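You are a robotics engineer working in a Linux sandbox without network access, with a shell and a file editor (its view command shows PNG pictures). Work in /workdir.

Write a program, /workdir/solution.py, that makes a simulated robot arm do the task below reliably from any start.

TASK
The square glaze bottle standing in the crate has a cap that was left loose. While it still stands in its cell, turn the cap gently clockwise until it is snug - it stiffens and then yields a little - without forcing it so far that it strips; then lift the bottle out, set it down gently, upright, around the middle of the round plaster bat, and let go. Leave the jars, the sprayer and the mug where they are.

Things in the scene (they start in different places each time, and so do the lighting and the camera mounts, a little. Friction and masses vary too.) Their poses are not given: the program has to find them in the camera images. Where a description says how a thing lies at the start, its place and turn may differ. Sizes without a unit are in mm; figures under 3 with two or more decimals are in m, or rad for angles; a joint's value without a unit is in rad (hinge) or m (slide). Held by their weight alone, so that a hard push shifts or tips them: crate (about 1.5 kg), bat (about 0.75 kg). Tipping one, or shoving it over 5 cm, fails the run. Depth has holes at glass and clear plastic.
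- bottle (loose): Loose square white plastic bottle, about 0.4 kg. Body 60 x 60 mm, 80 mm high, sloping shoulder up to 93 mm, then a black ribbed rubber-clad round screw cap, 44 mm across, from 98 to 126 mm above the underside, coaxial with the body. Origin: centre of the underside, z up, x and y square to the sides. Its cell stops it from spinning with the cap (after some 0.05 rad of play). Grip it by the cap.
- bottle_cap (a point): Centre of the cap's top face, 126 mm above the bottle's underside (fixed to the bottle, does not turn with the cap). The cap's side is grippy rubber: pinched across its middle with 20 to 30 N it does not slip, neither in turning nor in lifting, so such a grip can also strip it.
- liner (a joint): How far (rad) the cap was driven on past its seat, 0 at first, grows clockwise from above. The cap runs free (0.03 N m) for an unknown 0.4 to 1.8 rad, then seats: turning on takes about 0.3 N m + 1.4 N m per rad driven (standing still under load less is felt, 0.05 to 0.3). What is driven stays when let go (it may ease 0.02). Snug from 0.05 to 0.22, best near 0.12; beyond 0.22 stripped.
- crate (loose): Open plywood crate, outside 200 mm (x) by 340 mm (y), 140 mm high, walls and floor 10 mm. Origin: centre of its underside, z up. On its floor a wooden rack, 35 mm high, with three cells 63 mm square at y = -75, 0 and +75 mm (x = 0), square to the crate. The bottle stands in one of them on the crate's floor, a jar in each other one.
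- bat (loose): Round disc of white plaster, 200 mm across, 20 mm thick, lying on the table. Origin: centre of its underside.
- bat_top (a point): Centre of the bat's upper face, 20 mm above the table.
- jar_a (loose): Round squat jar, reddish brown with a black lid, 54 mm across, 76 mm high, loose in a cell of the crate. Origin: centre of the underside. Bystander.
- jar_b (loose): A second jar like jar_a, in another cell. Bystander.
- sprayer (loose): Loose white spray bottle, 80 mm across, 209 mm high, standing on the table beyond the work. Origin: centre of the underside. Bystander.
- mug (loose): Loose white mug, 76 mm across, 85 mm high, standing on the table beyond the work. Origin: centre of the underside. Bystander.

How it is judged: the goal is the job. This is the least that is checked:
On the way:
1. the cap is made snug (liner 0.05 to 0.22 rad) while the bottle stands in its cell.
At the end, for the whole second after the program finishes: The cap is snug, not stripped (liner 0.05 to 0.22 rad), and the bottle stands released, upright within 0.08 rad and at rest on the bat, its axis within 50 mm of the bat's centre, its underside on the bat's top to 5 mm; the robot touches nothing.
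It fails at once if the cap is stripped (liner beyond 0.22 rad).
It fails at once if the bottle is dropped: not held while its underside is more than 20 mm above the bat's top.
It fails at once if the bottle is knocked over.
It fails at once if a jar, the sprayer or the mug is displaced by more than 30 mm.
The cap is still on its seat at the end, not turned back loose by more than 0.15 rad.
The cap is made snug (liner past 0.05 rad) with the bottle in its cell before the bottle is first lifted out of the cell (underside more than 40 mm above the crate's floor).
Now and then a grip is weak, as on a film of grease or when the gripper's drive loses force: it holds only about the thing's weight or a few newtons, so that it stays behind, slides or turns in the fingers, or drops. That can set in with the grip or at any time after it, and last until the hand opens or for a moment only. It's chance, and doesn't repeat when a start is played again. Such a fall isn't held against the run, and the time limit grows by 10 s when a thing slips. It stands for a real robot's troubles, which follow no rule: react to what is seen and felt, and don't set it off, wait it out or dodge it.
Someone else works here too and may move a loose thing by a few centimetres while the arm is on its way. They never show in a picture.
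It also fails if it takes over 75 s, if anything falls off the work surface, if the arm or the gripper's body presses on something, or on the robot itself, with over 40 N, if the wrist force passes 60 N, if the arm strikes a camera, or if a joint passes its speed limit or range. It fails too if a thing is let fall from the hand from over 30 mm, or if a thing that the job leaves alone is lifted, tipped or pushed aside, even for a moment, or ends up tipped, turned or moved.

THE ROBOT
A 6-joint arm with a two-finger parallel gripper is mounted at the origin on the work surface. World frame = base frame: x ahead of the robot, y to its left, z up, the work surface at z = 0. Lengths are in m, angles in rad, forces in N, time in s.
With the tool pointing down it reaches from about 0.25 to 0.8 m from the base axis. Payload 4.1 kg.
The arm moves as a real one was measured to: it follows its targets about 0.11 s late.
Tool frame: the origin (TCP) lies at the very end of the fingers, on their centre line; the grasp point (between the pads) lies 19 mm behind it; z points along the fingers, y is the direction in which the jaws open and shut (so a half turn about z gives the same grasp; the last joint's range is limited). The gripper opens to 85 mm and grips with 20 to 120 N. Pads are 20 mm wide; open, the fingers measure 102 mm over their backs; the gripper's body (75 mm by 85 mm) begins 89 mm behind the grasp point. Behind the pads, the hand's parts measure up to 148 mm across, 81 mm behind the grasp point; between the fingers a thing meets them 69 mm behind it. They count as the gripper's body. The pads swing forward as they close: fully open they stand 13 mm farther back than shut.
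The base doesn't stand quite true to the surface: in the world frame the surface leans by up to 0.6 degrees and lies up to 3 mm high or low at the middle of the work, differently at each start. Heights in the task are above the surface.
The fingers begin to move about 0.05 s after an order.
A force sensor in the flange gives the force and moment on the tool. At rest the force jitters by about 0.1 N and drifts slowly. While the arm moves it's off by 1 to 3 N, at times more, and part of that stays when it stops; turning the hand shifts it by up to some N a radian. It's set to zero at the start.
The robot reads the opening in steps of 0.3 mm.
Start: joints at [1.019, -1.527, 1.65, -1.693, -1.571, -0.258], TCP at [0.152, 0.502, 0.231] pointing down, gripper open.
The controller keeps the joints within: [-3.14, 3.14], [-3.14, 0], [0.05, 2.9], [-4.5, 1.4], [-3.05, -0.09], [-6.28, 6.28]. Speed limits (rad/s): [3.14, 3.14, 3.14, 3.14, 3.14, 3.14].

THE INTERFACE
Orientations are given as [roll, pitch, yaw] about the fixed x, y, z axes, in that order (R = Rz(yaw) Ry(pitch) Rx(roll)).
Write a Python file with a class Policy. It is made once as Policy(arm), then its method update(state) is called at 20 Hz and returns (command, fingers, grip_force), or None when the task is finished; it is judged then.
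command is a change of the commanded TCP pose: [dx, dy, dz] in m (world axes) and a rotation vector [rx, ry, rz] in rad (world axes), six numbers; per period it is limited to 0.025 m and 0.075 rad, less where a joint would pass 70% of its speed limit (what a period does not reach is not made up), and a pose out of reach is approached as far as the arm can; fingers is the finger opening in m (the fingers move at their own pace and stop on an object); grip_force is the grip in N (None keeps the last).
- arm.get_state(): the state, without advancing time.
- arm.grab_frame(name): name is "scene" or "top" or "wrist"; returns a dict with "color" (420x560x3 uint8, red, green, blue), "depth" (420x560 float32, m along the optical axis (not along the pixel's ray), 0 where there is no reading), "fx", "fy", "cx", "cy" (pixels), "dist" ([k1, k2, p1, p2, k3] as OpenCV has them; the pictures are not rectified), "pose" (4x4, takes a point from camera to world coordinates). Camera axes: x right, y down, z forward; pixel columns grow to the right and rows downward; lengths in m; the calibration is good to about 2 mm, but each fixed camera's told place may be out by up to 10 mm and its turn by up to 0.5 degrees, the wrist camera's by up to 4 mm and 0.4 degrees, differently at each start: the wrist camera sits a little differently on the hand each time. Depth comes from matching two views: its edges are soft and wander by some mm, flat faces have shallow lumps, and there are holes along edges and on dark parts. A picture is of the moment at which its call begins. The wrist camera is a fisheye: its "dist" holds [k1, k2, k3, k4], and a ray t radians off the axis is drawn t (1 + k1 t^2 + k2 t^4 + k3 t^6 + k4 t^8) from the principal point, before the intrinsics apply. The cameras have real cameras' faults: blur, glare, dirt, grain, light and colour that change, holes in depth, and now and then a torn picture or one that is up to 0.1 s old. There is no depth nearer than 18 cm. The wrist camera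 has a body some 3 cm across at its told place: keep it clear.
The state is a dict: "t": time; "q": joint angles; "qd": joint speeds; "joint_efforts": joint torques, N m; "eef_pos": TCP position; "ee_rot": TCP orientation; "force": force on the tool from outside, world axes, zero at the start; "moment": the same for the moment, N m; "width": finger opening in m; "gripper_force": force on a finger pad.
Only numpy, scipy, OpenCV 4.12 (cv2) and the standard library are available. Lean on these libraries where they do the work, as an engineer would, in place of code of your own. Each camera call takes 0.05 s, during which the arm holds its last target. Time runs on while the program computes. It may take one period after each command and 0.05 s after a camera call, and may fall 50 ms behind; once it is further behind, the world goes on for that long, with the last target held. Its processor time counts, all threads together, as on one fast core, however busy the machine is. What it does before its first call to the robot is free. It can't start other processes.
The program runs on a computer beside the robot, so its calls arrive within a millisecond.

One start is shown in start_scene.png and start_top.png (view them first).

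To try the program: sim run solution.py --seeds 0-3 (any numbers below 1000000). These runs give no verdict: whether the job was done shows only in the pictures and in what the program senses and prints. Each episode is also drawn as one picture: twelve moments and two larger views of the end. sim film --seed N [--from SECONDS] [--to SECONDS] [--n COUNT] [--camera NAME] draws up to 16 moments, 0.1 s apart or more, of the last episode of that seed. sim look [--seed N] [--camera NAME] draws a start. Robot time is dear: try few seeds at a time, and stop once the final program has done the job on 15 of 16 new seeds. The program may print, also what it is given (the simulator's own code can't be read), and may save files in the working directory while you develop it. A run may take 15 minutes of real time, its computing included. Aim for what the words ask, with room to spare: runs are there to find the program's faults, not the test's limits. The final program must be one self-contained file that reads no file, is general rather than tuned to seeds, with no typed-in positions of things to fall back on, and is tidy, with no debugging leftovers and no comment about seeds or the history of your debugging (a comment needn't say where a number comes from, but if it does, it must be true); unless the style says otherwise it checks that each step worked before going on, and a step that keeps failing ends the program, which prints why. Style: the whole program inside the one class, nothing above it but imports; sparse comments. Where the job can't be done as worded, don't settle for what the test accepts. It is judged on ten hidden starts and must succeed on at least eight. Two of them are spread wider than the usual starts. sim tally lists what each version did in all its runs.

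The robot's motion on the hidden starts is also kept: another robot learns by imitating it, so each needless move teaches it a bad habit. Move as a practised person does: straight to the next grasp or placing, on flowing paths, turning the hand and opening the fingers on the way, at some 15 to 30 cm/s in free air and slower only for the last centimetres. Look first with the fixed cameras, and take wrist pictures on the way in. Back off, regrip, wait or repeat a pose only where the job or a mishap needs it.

View /workdir/start_scene.png

View /workdir/start_top.png

```bash
cd /workdir; ls -la; sim --help; sim run --help; sim film --help; sim look --help; python3 -c "import sys,scipy,cv2,numpy;print(sys.version,scipy.__version__,numpy.__version__)"; python3 -c "import matplotlib"; nproc
```

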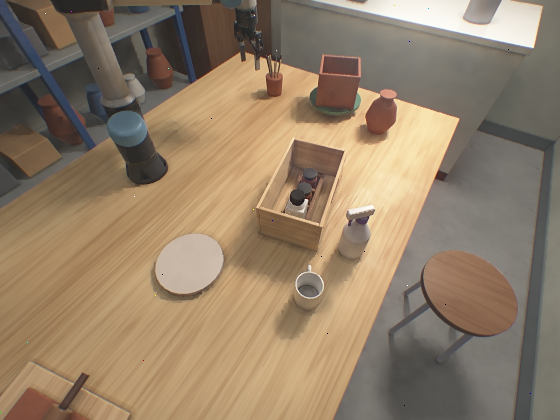

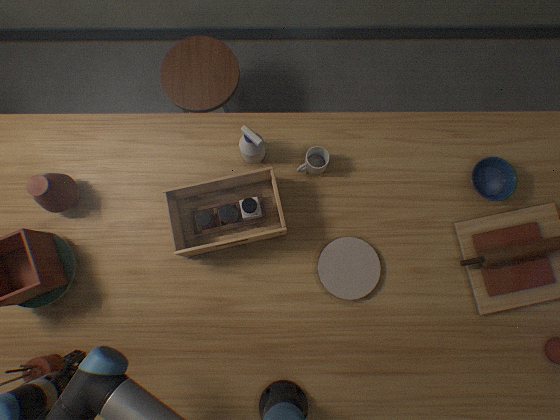

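```text
total 684
drwxr-xr-x  3 agent agent   4096 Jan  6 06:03 .
drwxr-xr-x 23 root  root    4096 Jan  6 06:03 ..
drwxr-xr-x  2 agent agent   4096 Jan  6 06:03 pics
-rw-r--r--  1 agent agent 277565 Jan  1  1970 start_scene.png
-rw-r--r--  1 agent agent 407179 Jan  1  1970 start_top.png
usage: sim [-h] {run,look,film,tally} ...

positional arguments:
  {run,look,film,tally}

options:
  -h, --help            show this help message and exit
usage: sim run [-h] [--seeds SEEDS] [--film] program

positional arguments:
  program

options:
  -h, --help     show this help message and exit
  --seeds SEEDS
  --film
usage: sim film [-h] [--seed SEED] [--from START] [--to STOP] [--n N]
                [--camera CAMERA]

options:
  -h, --help       show this help message and exit
  --seed SEED
  --from START
  --to STOP
  --n N
  --camera CAMERA
usage: sim look [-h] [--seed SEED] [--camera CAMERA]

options:
  -h, --help       show this help message and exit
  --seed SEED
  --camera CAMERA
3.13.15 (main, Aug  5 2026, 12:25:43) [GCC 15.3.0] 1.16.1 2.3.5
4
Traceback (most recent call last):
  File "<string>", line 1, in <module>
    import matplotlib
ModuleNotFoundError: No module named 'matplotlib'
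```

```bash
cd /workdir; mkdir -p data; cat > probe.py <<'E'
import numpy as np, pickle, time, os
class Policy:
    def __init__(s, arm):
        s.arm=arm
    def update(s, st):
        d={n:s.arm.grab_frame(n) for n in ("top","scene","wrist")}
        d['top2']=s.arm.grab_frame('top')
        d['st']=st
        k=len(os.listdir('/workdir/data'))
        pickle.dump(d,open(f'/workdir/data/s{k}.pkl','wb'))
        if k==0:
            print(st)
            for n in ("top","scene","wrist"): print(n,{a:b for a,b in d[n].items() if a not in('color','depth')})
        return None
E
sim run probe.py --seeds 0-11; ls data pics
```

```text
seed 0: ran (1.5 s)
  peaks (forces smoothed over 0.04 s; joint_speed as a share of its limit): {'wrist_N': 0.02, 'joint_speed': 0.0}
seed 1: ran (1.5 s)
  peaks (forces smoothed over 0.04 s; joint_speed as a share of its limit): {'wrist_N': 0.02, 'joint_speed': 0.0}
seed 2: ran (1.5 s)
  peaks (forces smoothed over 0.04 s; joint_speed as a share of its limit): {'wrist_N': 0.02, 'joint_speed': 0.0}
seed 3: ran (1.5 s)
  peaks (forces smoothed over 0.04 s; joint_speed as a share of its limit): {'wrist_N': 0.03, 'joint_speed': 0.0}
  printed:
    {'t': 0.0, 'q': array([ 1.018896, -1.527096,  1.649604, -1.6932  , -1.5708  , -0.258096]), 'qd': array([-0.00034516,  0.00051338,  0.00070576, -0.00037609,  0.00062542,
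           -0.00068852]), 'joint_efforts': array([ 2.90540952e-01, -2.51834936e+01, -2.29366577e+01, -2.50501801e+00,
            3.10346684e-02, -4.87239083e-03]), 'eef_pos': array([0.15203211, 0.50249005, 0.23115472]), 'ee_rot': array([-3.14156958e+00,  1.01808801e-04,  1.27699200e+00]), 'force': array([0., 0., 0.]), 'moment': array([-0.00977773,  0.00153146,  0.00745381]), 'gripper_force': 0.0, 'width': 0.08532400000000001}
    top {'fx': 400.5341666666667, 'fy': 400.5341666666667, 'cx': 279.5, 'cy': 209.5, 'dist': array([-0.,  0.,  0.,  0.,  0.]), 'pose': array([[ 0.02333318, -0.98529621,  0.16925404,  0.37807524],
           [-0.99970877, -0.02195277,  0.01002281,  0.02146824],
           [-0.00615984, -0.16943862, -0.98552149,  1.31918507],
           [ 0.        ,  0.        ,  0.        ,  1.        ]])}
    scene {'fx': 290.65555555555557, 'fy': 290.65555555555557, 'cx': 279.5, 'cy': 209.5, 'dist': array([ 0.001 , -0.0002,  0.    ,  0.    ,  0.    ]), 'pose': array([[ 0.84264507,  0.45182332, -0.29292486,  0.86704699],
           [ 0.53842604, -0.70009405,  0.46900503, -0.40599978],
           [ 0.00683246, -0.55292315, -0.83320424,  0.83019957],
           [ 0.        ,  0.        ,  0.        ,  1.        ]])}
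    wrist {'fx': 366.8875, 'fy': 366.625, 'cx': 279.5, 'cy': 209.5, 'dist': array([-0.012,  0.   ,  0.   ,  0.   ]), 'pose': array([[ 9.57032323e-01, -2.80212228e-01, -7.46340435e-02,
             1.67470044e-01],
           [-2.89981263e-01, -9.24807108e-01, -2.46257346e-01,
             5.77886442e-01],
           [-1.77743092e-05,  2.57318714e-01, -9.66326590e-01,
             4.19662026e-01],
           [ 0.00000000e+00,  0.00000000e+00,  0.00000000e+00,
             1.00000000e+00]])}
seed 4: ran (1.5 s)
  peaks (forces smoothed over 0.04 s; joint_speed as a share of its limit): {'wrist_N': 0.02, 'joint_speed': 0.0}
seed 5: ran (1.5 s)
  peaks (forces smoothed over 0.04 s; joint_speed as a share of its limit): {'wrist_N': 0.03, 'joint_speed': 0.0}
seed 6: ran (1.5 s)
  peaks (forces smoothed over 0.04 s; joint_speed as a share of its limit): {'wrist_N': 0.03, 'joint_speed': 0.0}
seed 7: ran (1.5 s)
  peaks (forces smoothed over 0.04 s; joint_speed as a share of its limit): {'wrist_N': 0.02, 'joint_speed': 0.0}
seed 8: ran (1.5 s)
  peaks (forces smoothed over 0.04 s; joint_speed as a share of its limit): {'wrist_N': 0.02, 'joint_speed': 0.0}
seed 9: ran (1.5 s)
  peaks (forces smoothed over 0.04 s; joint_speed as a share of its limit): {'wrist_N': 0.02, 'joint_speed': 0.0}
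seed 10: ran (1.5 s)
  peaks (forces smoothed over 0.04 s; joint_speed as a share of its limit): {'wrist_N': 0.02, 'joint_speed': 0.0}
seed 11: ran (1.5 s)
  peaks (forces smoothed over 0.04 s; joint_speed as a share of its limit): {'wrist_N': 0.02, 'joint_speed': 0.0}
12 run
data:
s0.pkl
s1.pkl
s10.pkl
s11.pkl
s2.pkl
s3.pkl
s4.pkl
s5.pkl
s6.pkl
s7.pkl
s8.pkl
s9.pkl

pics:
```

```bash
cd /workdir; cat > v.py <<'E'
import pickle,cv2,numpy as np
D=[pickle.load(open(f'data/s{k}.pkl','rb')) for k in range(12)]
for n in('top','scene'):
    im=[d[n]['color'][...,::-1] for d in D]
    cv2.imwrite(f'pics/{n}_all.png',np.vstack([np.hstack(im[i:i+3]) for i in range(0,12,3)]))
def hm(f):
    v,u=np.mgrid[:420,:560];z=f['depth']
    P=np.stack([(u-f['cx'])/f['fx']*z,(v-f['cy'])/f['fy']*z,z],-1)@f['pose'][:3,:3].T+f['pose'][:3,3]
    c=cv2.applyColorMap(np.clip((P[...,2]+.02)/.18*255,0,255).astype(np.uint8),cv2.COLORMAP_TURBO);c[z==0]=0
    return c
im=[]
for d in D[:3]:
    im.append(np.hstack([hm(d['top']),hm(d['scene']),d['wrist']['color'][...,::-1]]))
cv2.imwrite('pics/h.png',np.vstack(im))
for d in D: print(d['top']['pose'][:3,3].round(3),d['scene']['pose'][:3,3].round(3),d['wrist']['pose'][:3,3].round(4),d['top']['fx'],d['top']['dist'],d['st']['eef_pos'].round(3))
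E
python3 v.py
```

View /workdir/pics/top_all.png

View /workdir/pics/h.png

View /workdir/pics/scene_all.png

```text
[0.378 0.021 1.319] [ 0.867 -0.406  0.83 ] [0.1675 0.5779 0.4197] 400.5341666666667 [-0.  0.  0.  0.  0.] [0.152 0.502 0.231]
[0.375 0.032 1.325] [ 0.873 -0.393  0.826] [0.1675 0.5779 0.4197] 400.5341666666667 [-0.  0.  0.  0.  0.] [0.152 0.502 0.231]
[0.386 0.007 1.299] [ 0.857 -0.403  0.848] [0.1675 0.5779 0.4197] 400.5341666666667 [-0.  0.  0.  0.  0.] [0.152 0.502 0.231]
[0.374 0.027 1.316] [ 0.868 -0.421  0.805] [0.1675 0.5779 0.4197] 400.5341666666667 [-0.  0.  0.  0.  0.] [0.152 0.502 0.231]
[0.374 0.016 1.318] [ 0.876 -0.378  0.837] [0.1675 0.5779 0.4197] 400.5341666666667 [-0.  0.  0.  0.  0.] [0.152 0.502 0.231]
[0.411 0.009 1.313] [ 0.866 -0.404  0.84 ] [0.1675 0.5779 0.4197] 400.5341666666667 [-0.  0.  0.  0.  0.] [0.152 0.502 0.231]
[0.377 0.025 1.303] [ 0.865 -0.416  0.829] [0.1675 0.5779 0.4197] 400.5341666666667 [-0.  0.  0.  0.  0.] [0.152 0.502 0.231]
[0.355 0.005 1.298] [ 0.844 -0.417  0.806] [0.1675 0.5779 0.4197] 400.5341666666667 [-0.  0.  0.  0.  0.] [0.152 0.502 0.231]
[0.388 0.032 1.321] [ 0.867 -0.386  0.817] [0.1675 0.5779 0.4197] 400.5341666666667 [-0.  0.  0.  0.  0.] [0.152 0.502 0.231]
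[0.401 0.033 1.315] [ 0.894 -0.397  0.805] [0.1675 0.5779 0.4197] 400.5341666666667 [-0.  0.  0.  0.  0.] [0.152 0.502 0.231]
[0.412 0.01  1.327] [ 0.866 -0.393  0.829] [0.1675 0.5779 0.4197] 400.5341666666667 [-0.  0.  0.  0.  0.] [0.152 0.502 0.231]
[0.365 0.022 1.322] [ 0.848 -0.378  0.829] [0.1675 0.5779 0.4197] 400.5341666666667 [-0.  0.  0.  0.  0.] [0.152 0.502 0.231]
```

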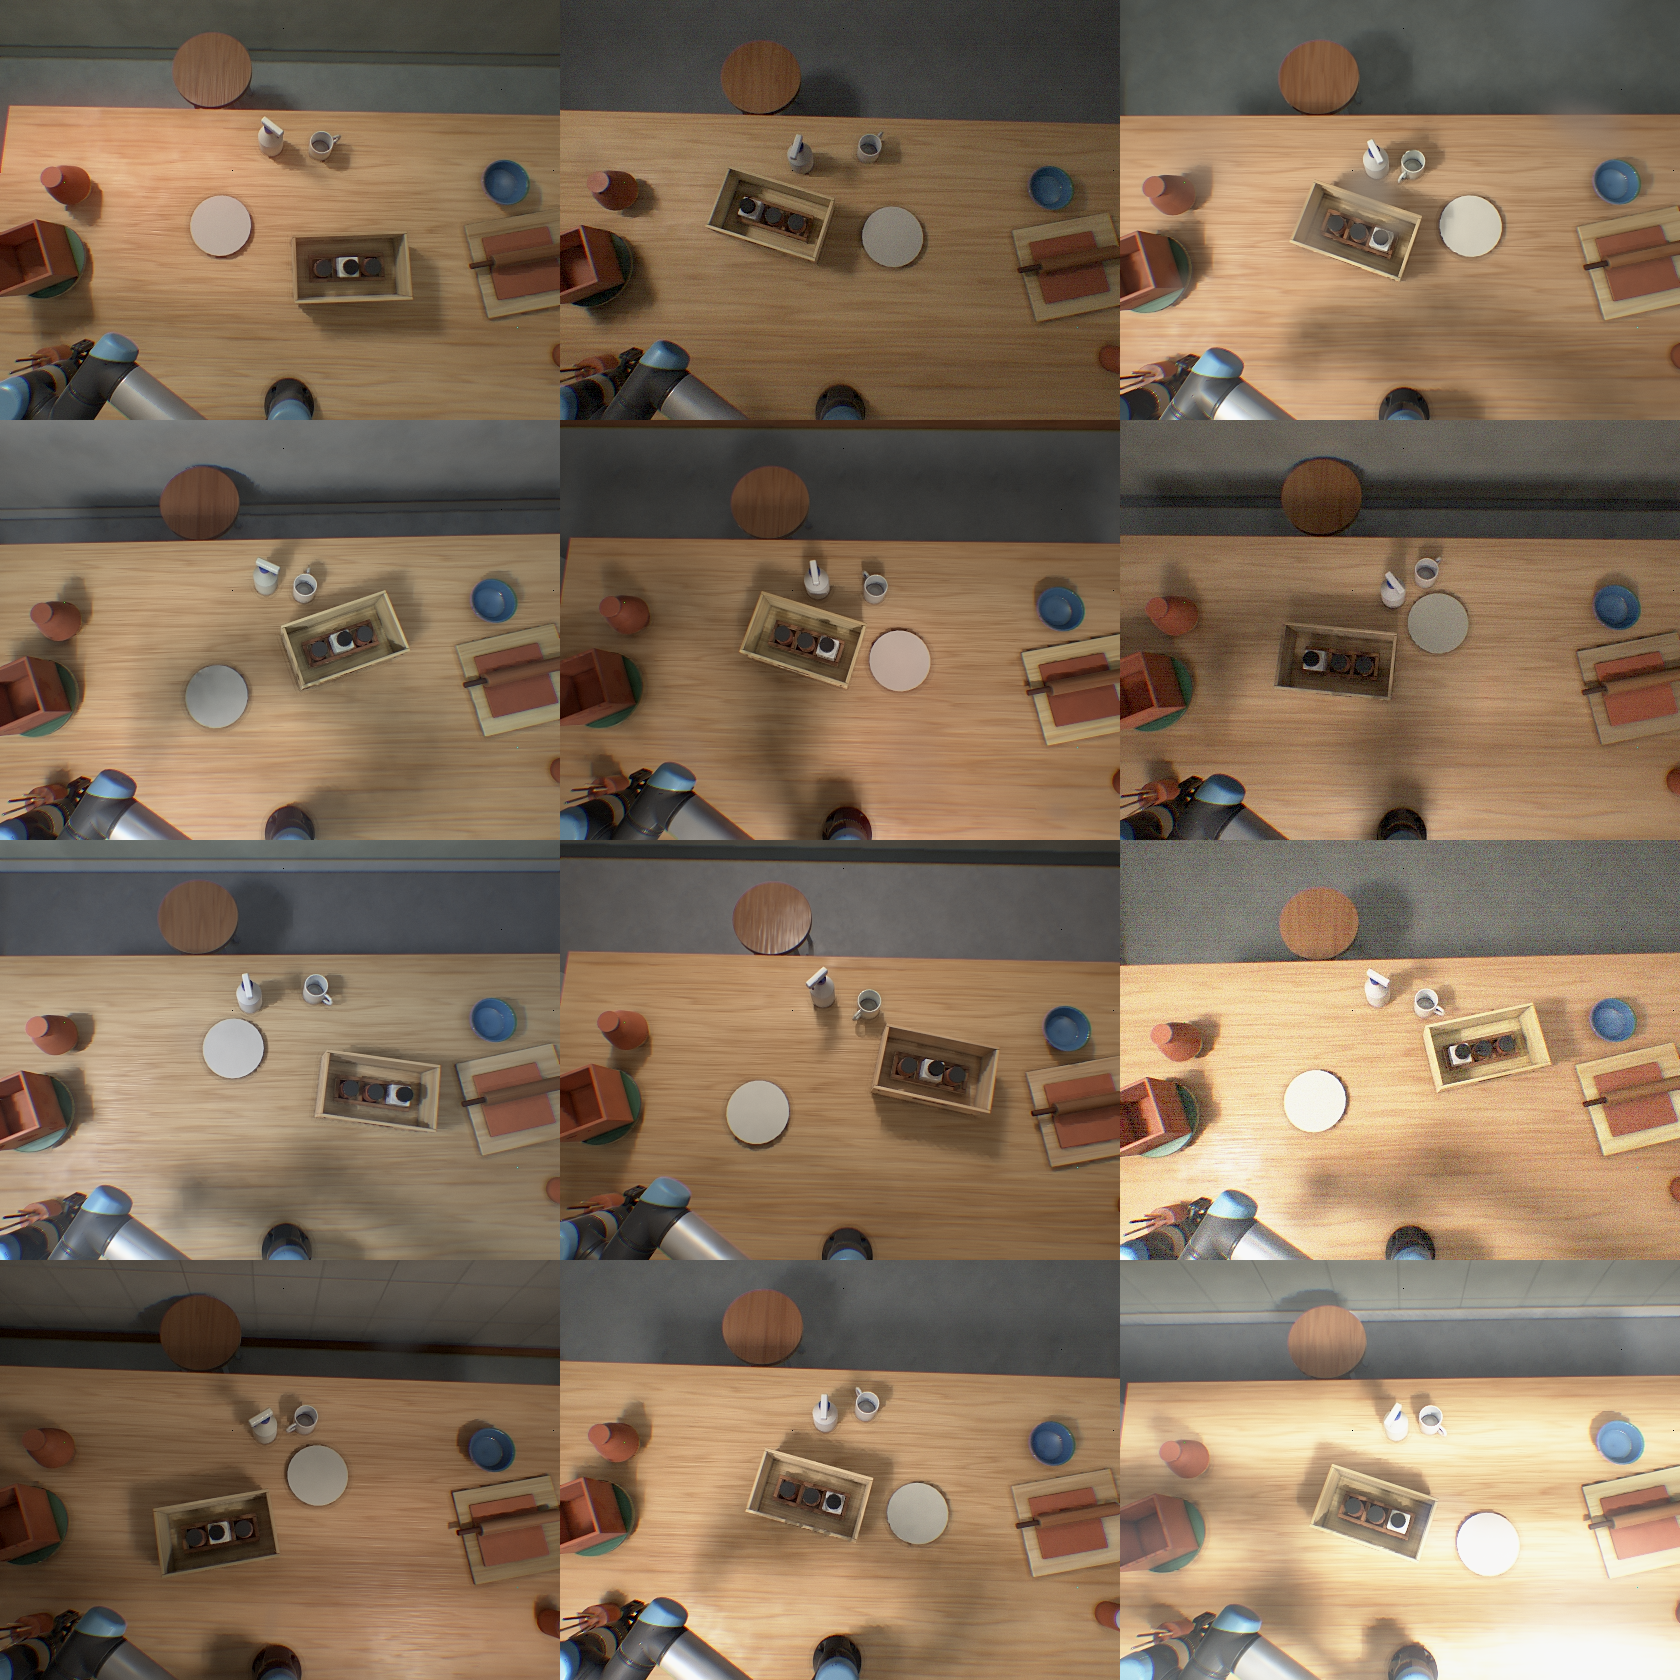

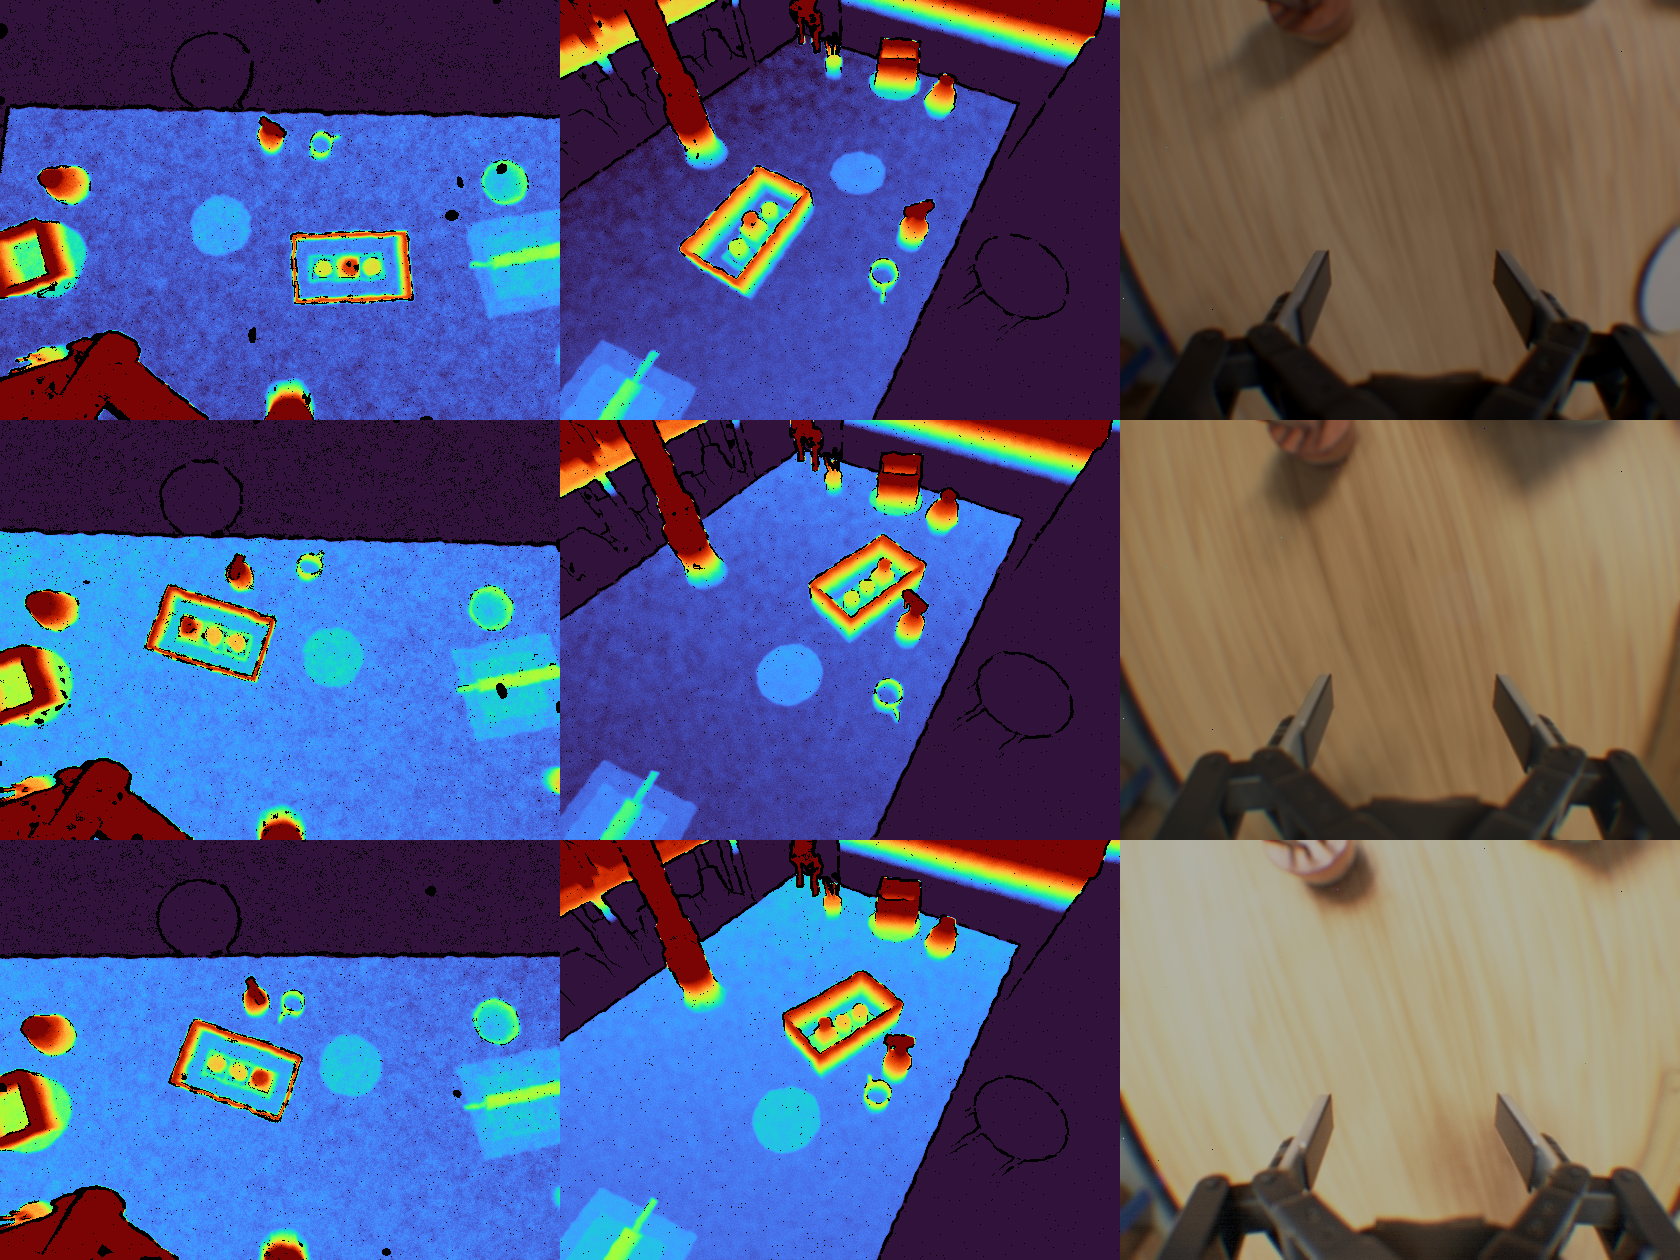

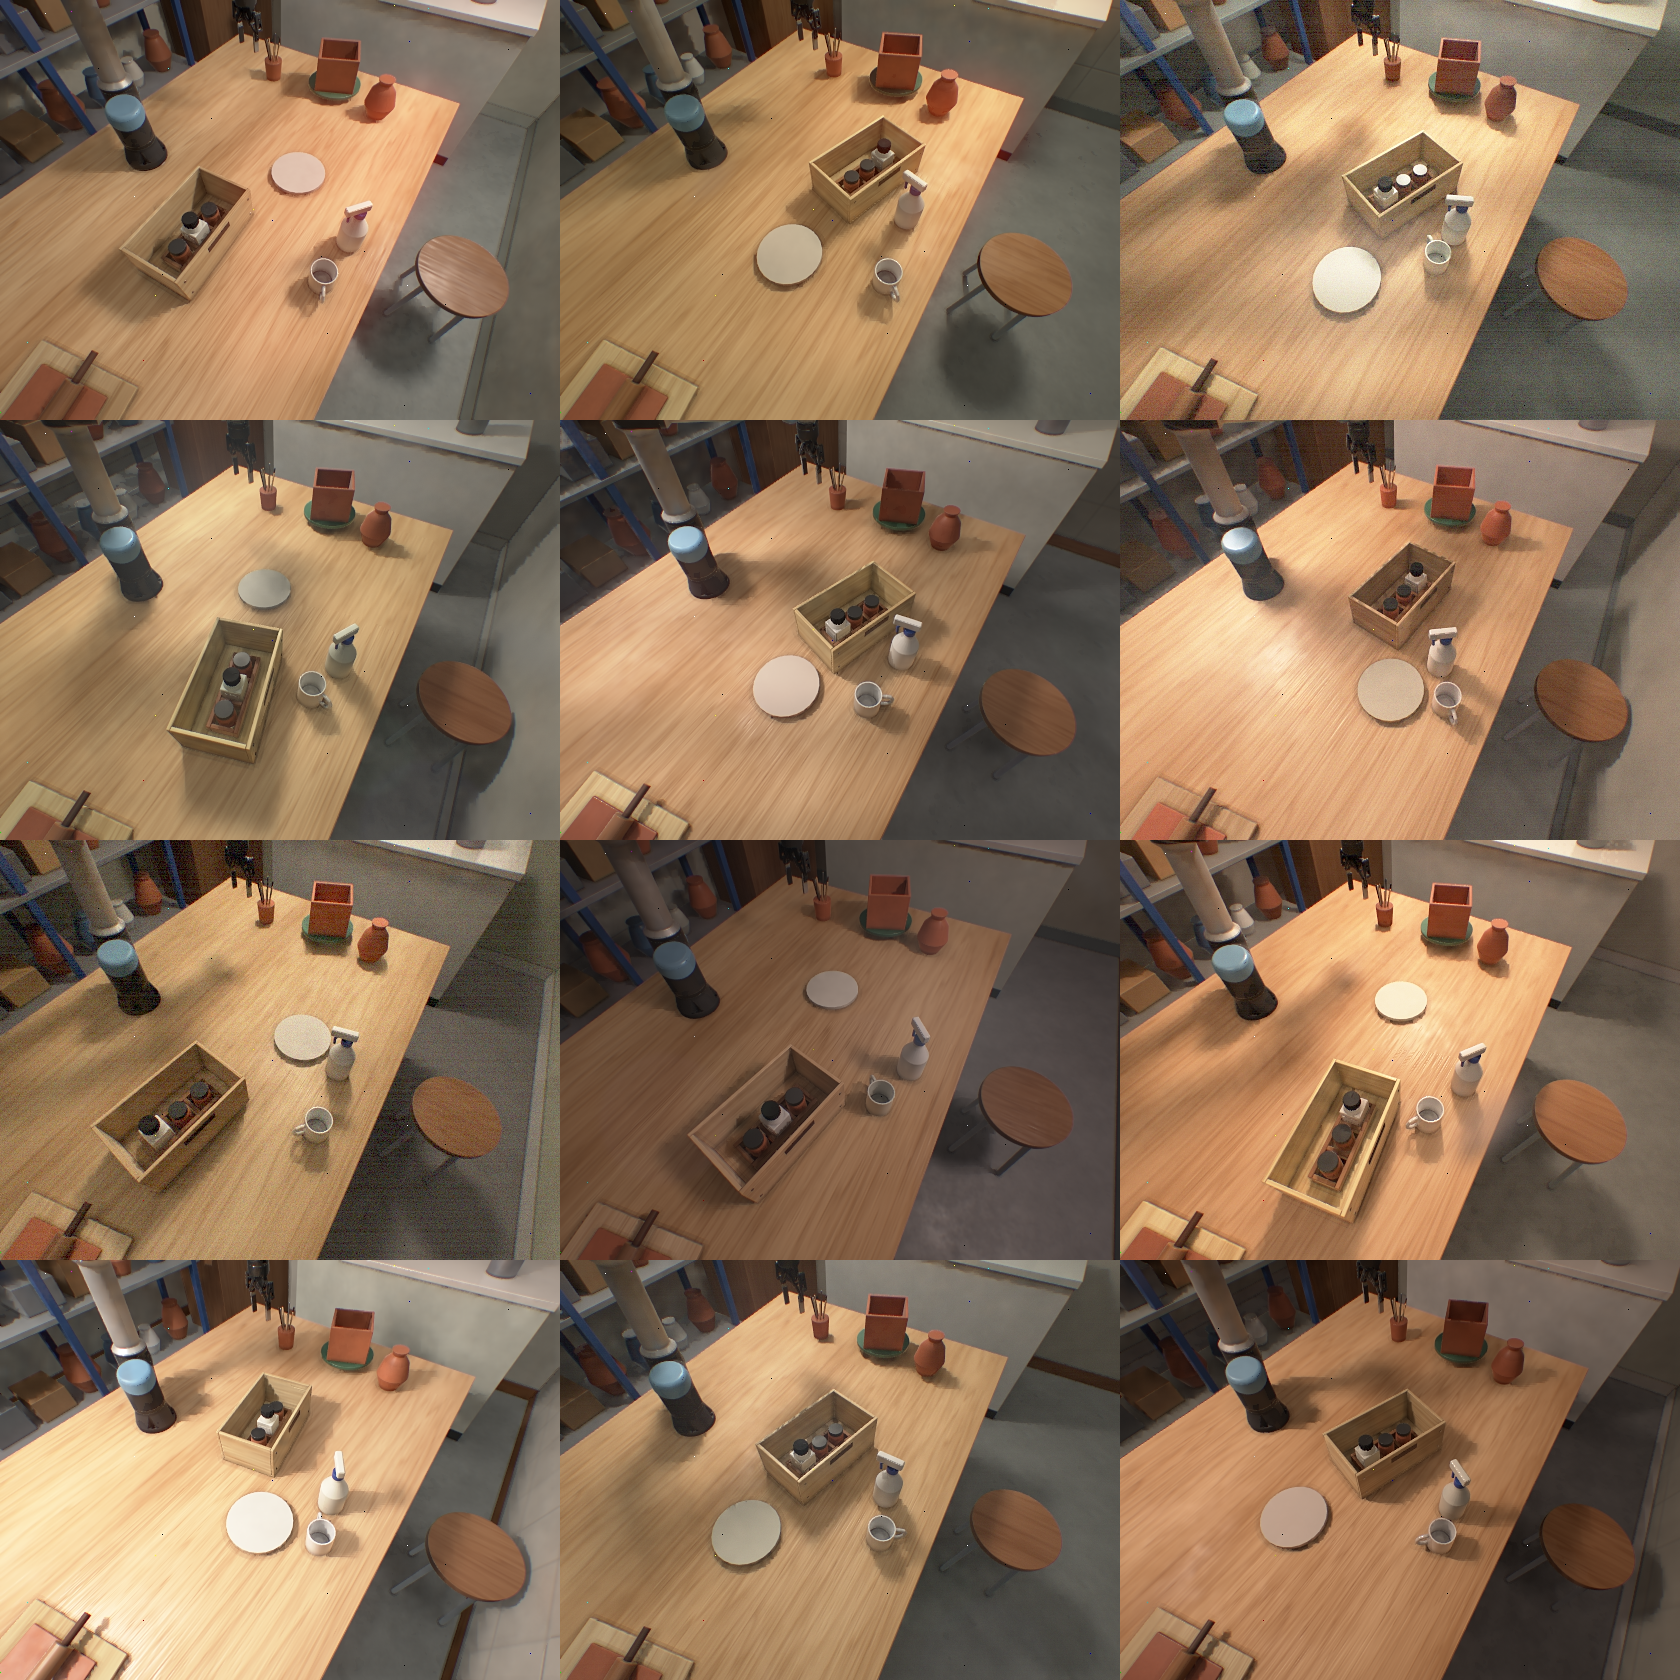

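```bash
cd /workdir; cat > v2.py <<'E'
import pickle,cv2,numpy as np
from scipy.spatial.transform import Rotation as R
D=[pickle.load(open(f'data/s{k}.pkl','rb')) for k in range(12)]
im=[]
for d in D[:8]:
    f=d['wrist'];st=d['st']
    T=np.eye(4);T[:3,:3]=R.from_euler('xyz',st['ee_rot']).as_matrix();T[:3,3]=st['eef_pos']
    C=np.linalg.inv(T)@f['pose']
    c=f['color'][230:370,150:410,::-1].astype(float);c=np.clip(c*170/np.median(c.max(2)),0,255).astype(np.uint8)
    c=cv2.resize(c,None,fx=3,fy=3,interpolation=cv2.INTER_CUBIC)
    X=np.array([[x,y,z,1] for x in(-.011,.011) for y in(-.0425,.0425) for z in(-.013,-.0505)])@np.linalg.inv(C).T
    K=np.array([[f['fx'],0,f['cx']],[0,f['fy'],f['cy']],[0,0,1]])
    uv=cv2.fisheye.projectPoints(X[None,:,:3].copy(),np.zeros(3),np.zeros(3),K,f['dist'])[0][0]
    for u,v in uv: cv2.circle(c,(int((u-150+.5)*3),int((v-230+.5)*3)),3,(0,0,255),-1)
    im.append(c)
print(C.round(4),uv)
cv2.imwrite('pics/f.png',np.vstack([np.hstack(im[i:i+2]) for i in range(0,8,2)]))
z=D[0]['wrist']['depth'];print(z[240:340:6,190:220:3].round(3))
E
python3 v2.py
```

View /workdir/pics/f.png

```text
[[-4.000e-04 -9.664e-01 -2.572e-01  7.660e-02]
 [ 1.000e+00 -4.000e-04 -1.000e-04 -7.100e-03]
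 [-0.000e+00 -2.572e-01  9.664e-01 -1.885e-01]
 [ 0.000e+00  0.000e+00  0.000e+00  1.000e+00]] [[213.60727567 283.04015182]
 [200.1778754  319.62606897]
 [370.86511871 282.21999045]
 [389.00456338 317.93808639]
 [210.90577213 244.88261666]
 [195.58637261 275.62684681]
 [374.48359917 244.42198084]
 [395.07620626 274.45767619]]
[[0.45  0.45  0.449 0.45  0.45  0.449 0.45  0.448 0.451 0.449]
 [0.453 0.452 0.452 0.452 0.451 0.452 0.447 0.45  0.451 0.451]
 [0.45  0.    0.204 0.181 0.18  0.    0.182 0.    0.452 0.453]
 [0.    0.    0.    0.    0.    0.    0.    0.    0.454 0.456]
 [0.    0.    0.    0.    0.    0.    0.    0.    0.454 0.458]
 [0.    0.    0.    0.    0.    0.    0.    0.    0.457 0.459]
 [0.    0.    0.    0.    0.    0.    0.181 0.233 0.446 0.46 ]
 [0.    0.    0.    0.    0.    0.    0.    0.199 0.    0.465]
 [0.    0.    0.    0.    0.    0.    0.18  0.    0.467 0.468]
 [0.    0.    0.    0.    0.    0.    0.    0.468 0.469 0.469]
 [0.    0.    0.    0.    0.    0.    0.    0.472 0.471 0.471]
 [0.    0.    0.    0.    0.    0.    0.474 0.473 0.473 0.473]
 [0.    0.    0.    0.    0.    0.45  0.477 0.475 0.477 0.475]
 [0.    0.    0.    0.    0.    0.479 0.479 0.481 0.478 0.478]
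 [0.    0.    0.    0.446 0.482 0.481 0.482 0.482 0.481 0.482]
 [0.    0.    0.34  0.484 0.483 0.482 0.485 0.485 0.484 0.482]
 [0.    0.    0.472 0.489 0.489 0.487 0.484 0.487 0.488 0.486]]
```

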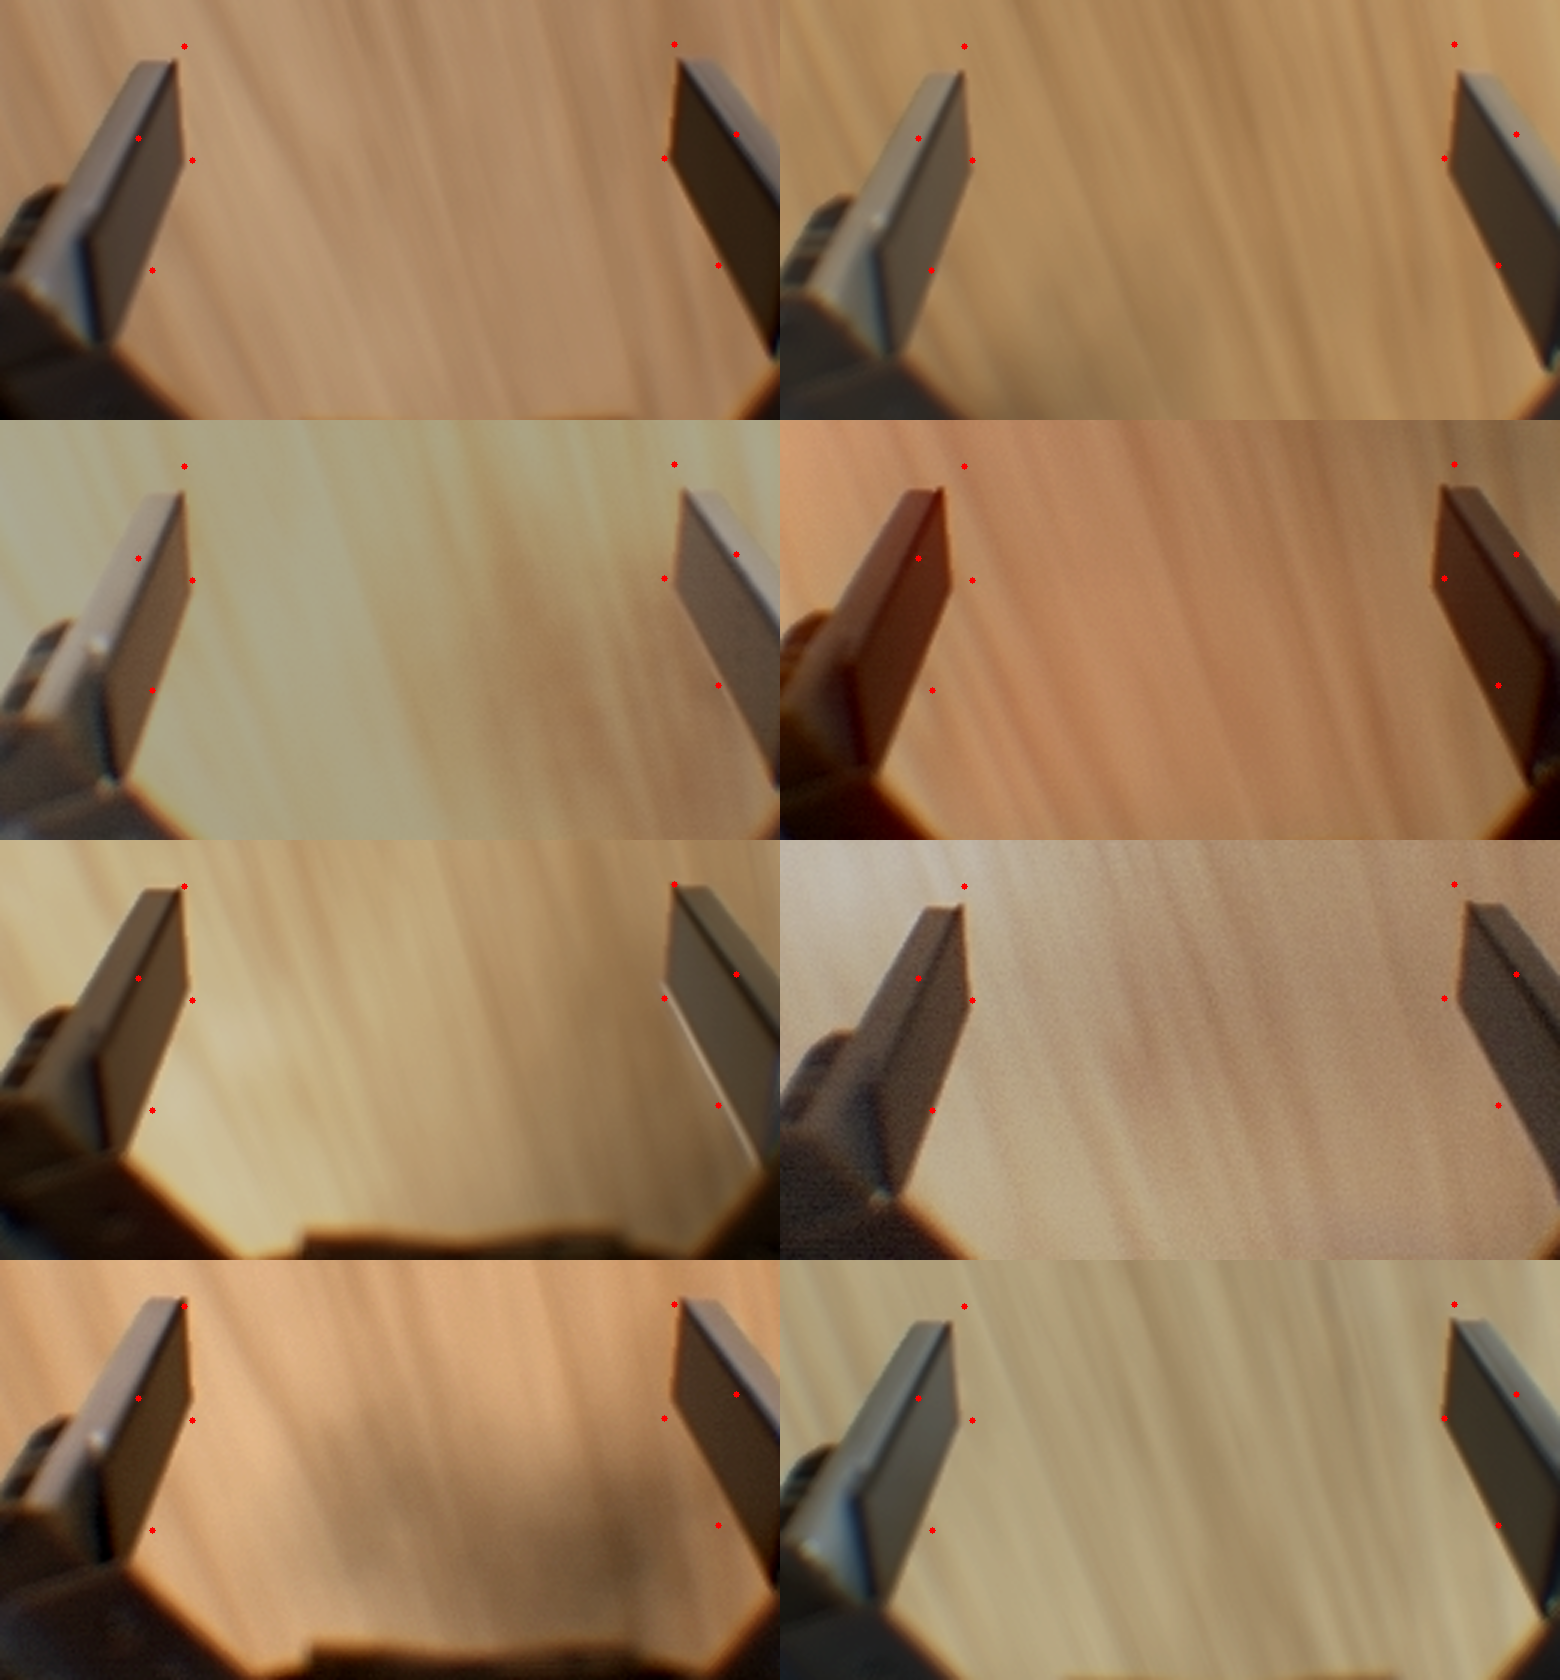

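```bash
cd /workdir; cat > perc.py <<'E'
import cv2
import numpy as np
from scipy import ndimage, optimize
from scipy.spatial.transform import Rotation


class Policy:
    GRID = 0.005
    ORIGIN = np.array([0.10, -0.70])
    SHAPE = (170, 280)

    def __init__(self, arm):
        cv2.setNumThreads(1)
        self.arm = arm
        self.rays = {}
        self.mount = np.zeros(3)
        y, x = np.meshgrid(*[np.arange(-43, 44) * self.GRID] * 2)
        self.rims = {}
        for yaw in np.radians(np.arange(-90, 90, 5)):
            gap = self.rim_gap(np.stack([x, y], -1), (0, 0, yaw))
            self.rims[yaw] = np.float32((abs(gap) < 0.011) - 0.5 * ((gap < -0.022) & (gap > -0.05)) - 0.3 * ((gap > 0.02) & (gap < 0.04)))
        r = np.hypot(x, y)[18:-18, 18:-18]
        self.disc = np.float32((r < 0.1) * 1.0 - ((r > 0.107) & (r < 0.125)))
        self.disc /= (r < 0.1).sum()

    @staticmethod
    def rim_gap(xy, crate):
        c, s = np.cos(crate[2]), np.sin(crate[2])
        local = (xy - crate[:2]) @ [[c, -s], [s, c]]
        return (abs(local) - [0.095, 0.165]).max(-1)

    @staticmethod
    def intrinsics(frame):
        return np.array([[frame["fx"], 0, frame["cx"]], [0, frame["fy"], frame["cy"]], [0, 0, 1]])

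    def cloud(self, name, frame, step=1):
        if (name, step) not in self.rays:
            v, u = np.mgrid[0:420:step, 0:560:step]
            uv = np.stack([u, v], -1).reshape(-1, 1, 2).astype(np.float32)
            lens = cv2.fisheye if name == "wrist" else cv2
            xy = lens.undistortPoints(uv, self.intrinsics(frame), frame["dist"]).reshape(-1, 2)
            self.rays[name, step] = np.c_[xy, np.ones(len(xy), np.float32)]
        depth = frame["depth"][::step, ::step].ravel()
        seen = depth > 0
        pose = frame["pose"].astype(np.float32)
        return (self.rays[name, step][seen] * depth[seen, None]) @ pose[:3, :3].T + pose[:3, 3]

    def levelled(self, name, frame):
        pts = self.cloud(name, frame)
        cell = (pts[:, :2] - self.ORIGIN) / self.GRID
        pts = pts[(cell >= 0).all(1) & (cell < np.subtract(self.SHAPE, 1)).all(1) & (pts[:, 2] > -0.06)]
        low = pts[::23][pts[::23, 2] < 0.06]
        basis = np.c_[low[:, :2], np.ones(len(low))]
        plane = np.array([0, 0, np.median(low[:, 2])])
        for band in (0.02, 0.012, 0.008, 0.006):
            on = abs(low[:, 2] - basis @ plane) < band
            plane = np.linalg.lstsq(basis[on], low[on, 2], rcond=None)[0]
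        eye = frame["pose"][:3, 3]
        height = pts[:, 2] - pts[:, :2] @ plane[:2] - plane[2]
        self.plane=plane
        return np.c_[pts[:, :2], height]

    def raster(self, pts):
        grid = np.zeros(self.SHAPE, np.float32)
        i, j = np.rint((pts[:, :2] - self.ORIGIN) / self.GRID).astype(int).T
        grid[i, j] = 1
        return grid

    def peak(self, grid, kernel):
        _, score, _, (j, i) = cv2.minMaxLoc(cv2.filter2D(grid, -1, kernel, borderType=cv2.BORDER_CONSTANT))
        return score, self.ORIGIN + self.GRID * np.array([i, j])

    def find_crate(self, pts):
        rim = pts[(pts[:, 2] > 0.105) & (pts[:, 2] < 0.155)]
        grid = self.raster(rim)
        score, xy, yaw = max(((*self.peak(grid, k), yaw) for yaw, k in self.rims.items()), key=lambda m: m[0])
        crate = np.r_[xy, yaw]
        rim = rim[abs(self.rim_gap(rim[:, :2], crate)) < 0.02, :2]
        return optimize.least_squares(lambda c: self.rim_gap(rim, c), crate, loss="soft_l1", f_scale=0.003).x, score

    def cells(self,pts,crate):
        cells = crate[:2] + np.outer([-0.075, 0, 0.075], [-np.sin(crate[2]), np.cos(crate[2])])
        tall=pts[(pts[:,2]>.1)&(pts[:,2]<.16),:2]
        return cells,[(np.linalg.norm(tall-c,axis=1)<.032).sum() for c in cells]

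    def find_bat(self, pts):
        on = pts[abs(pts[:, 2] - 0.021) < 0.009]
        grid = cv2.morphologyEx(self.raster(on), cv2.MORPH_CLOSE, np.ones((2, 2)))
        return self.peak(grid, self.disc)
E
cat > t1.py <<'E'
import pickle,cv2,numpy as np,time
from perc import Policy
np.set_printoptions(precision=3,suppress=True)
p=Policy(None)
for k in range(12):
    d=pickle.load(open(f'data/s{k}.pkl','rb'))
    for n in('top','scene'):
        t=time.time();pts=p.levelled(n,d[n]);t1=time.time();c,s=p.find_crate(pts);t2=time.time();b=p.find_bat(pts)
        print(k,n,p.plane,c,round(s),p.cells(pts,c)[1],round(b[0],2),b[1],np.array([t1-t,t2-t1,time.time()-t2]))
E
OMP_NUM_THREADS=1 python3 t1.py
```

```text
0 top [ 0.008 -0.002 -0.004] [ 0.418 -0.178  0.058] 482 [np.int64(0), np.int64(215), np.int64(0)] 0.97 [0.55  0.235] [0.149 0.215 0.012]
0 scene [ 0.012  0.    -0.014] [ 0.421 -0.175  0.055] 617 [np.int64(0), np.int64(227), np.int64(0)] 0.99 [0.55 0.24] [0.106 0.247 0.013]
1 top [0.005 0.009 0.01 ] [ 0.59   0.217 -0.289] 495 [np.int64(0), np.int64(0), np.int64(204)] 0.97 [ 0.545 -0.16 ] [0.078 0.228 0.013]
1 scene [ 0.001  0.014 -0.003] [ 0.584  0.221 -0.283] 571 [np.int64(0), np.int64(0), np.int64(159)] 1.0 [ 0.535 -0.15 ] [0.058 0.231 0.013]
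2 top [-0.002  0.007  0.01 ] [ 0.545  0.136 -0.344] 478 [np.int64(244), np.int64(0), np.int64(0)] 0.98 [ 0.575 -0.21 ] [0.068 0.242 0.014]
2 scene [-0.007  0.012  0.015] [ 0.54   0.133 -0.343] 555 [np.int64(169), np.int64(0), np.int64(0)] 0.99 [ 0.565 -0.215] [0.071 0.24  0.012]
3 top [-0.012  0.006  0.004] [ 0.564 -0.163  0.322] 483 [np.int64(0), np.int64(216), np.int64(0)] 0.98 [0.41 0.24] [0.059 0.224 0.015]
3 scene [-0.008  0.003  0.003] [ 0.581 -0.184  0.316] 613 [np.int64(0), np.int64(301), np.int64(0)] 0.98 [0.42  0.225] [0.06  0.247 0.012]
4 top [-0.009  0.     0.003] [ 0.575  0.142 -0.302] 456 [np.int64(190), np.int64(0), np.int64(0)] 0.98 [ 0.53  -0.155] [0.067 0.218 0.01 ]
4 scene [-0.012 -0.003  0.016] [ 0.574  0.134 -0.286] 581 [np.int64(188), np.int64(0), np.int64(0)] 1.0 [ 0.525 -0.16 ] [0.061 0.223 0.013]
5 top [-0.006 -0.003  0.006] [ 0.512  0.193 -0.079] 419 [np.int64(0), np.int64(0), np.int64(224)] 0.99 [ 0.655 -0.11 ] [0.061 0.209 0.012]
5 scene [-0.004  0.004  0.009] [ 0.521  0.194 -0.088] 536 [np.int64(0), np.int64(0), np.int64(158)] 1.0 [ 0.66  -0.105] [0.056 0.25  0.013]
6 top [-0.002  0.009 -0.013] [ 0.466 -0.278 -0.159] 475 [np.int64(224), np.int64(0), np.int64(0)] 0.97 [0.63 0.17] [0.063 0.233 0.01 ]
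6 scene [-0.004  0.004  0.004] [ 0.476 -0.285 -0.148] 658 [np.int64(339), np.int64(0), np.int64(0)] 0.99 [0.625 0.165] [0.064 0.233 0.013]
7 top [ 0.011  0.008 -0.009] [ 0.552 -0.25  -0.193] 579 [np.int64(0), np.int64(194), np.int64(0)] 0.98 [0.42 0.3 ] [0.059 0.216 0.012]
7 scene [-0.     0.01   0.005] [ 0.549 -0.247 -0.196] 655 [np.int64(0), np.int64(324), np.int64(0)] 0.98 [0.415 0.305] [0.059 0.24  0.012]
8 top [-0.006 -0.005  0.006] [ 0.618 -0.242  0.182] 543 [np.int64(0), np.int64(0), np.int64(190)] 0.77 [0.48  0.305] [0.072 0.199 0.012]
8 scene [-0.004  0.003  0.006] [ 0.611 -0.245  0.195] 640 [np.int64(0), np.int64(0), np.int64(280)] 0.98 [0.465 0.305] [0.054 0.215 0.013]
9 top [-0.005 -0.003  0.009] [0.411 0.178 0.199] 468 [np.int64(0), np.int64(236), np.int64(0)] 0.99 [ 0.61 -0.12] [0.058 0.206 0.011]
9 scene [ 0.001 -0.006 -0.008] [0.423 0.181 0.201] 508 [np.int64(0), np.int64(138), np.int64(1)] 0.99 [ 0.62 -0.12] [0.052 0.214 0.012]
10 top [-0.009  0.011 -0.002] [ 0.505  0.098 -0.251] 433 [np.int64(188), np.int64(0), np.int64(0)] 0.98 [ 0.465 -0.245] [0.064 0.205 0.012]
10 scene [-0.003  0.008  0.005] [ 0.512  0.101 -0.249] 574 [np.int64(185), np.int64(0), np.int64(0)] 1.0 [ 0.47  -0.235] [0.063 0.215 0.012]
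11 top [-0.001 -0.004  0.001] [ 0.461  0.109 -0.315] 420 [np.int64(199), np.int64(0), np.int64(0)] 0.76 [ 0.375 -0.24 ] [0.058 0.209 0.012]
11 scene [-0.    -0.005 -0.005] [ 0.469  0.099 -0.327] 584 [np.int64(214), np.int64(0), np.int64(0)] 0.99 [ 0.38 -0.25] [0.056 0.226 0.012]
```

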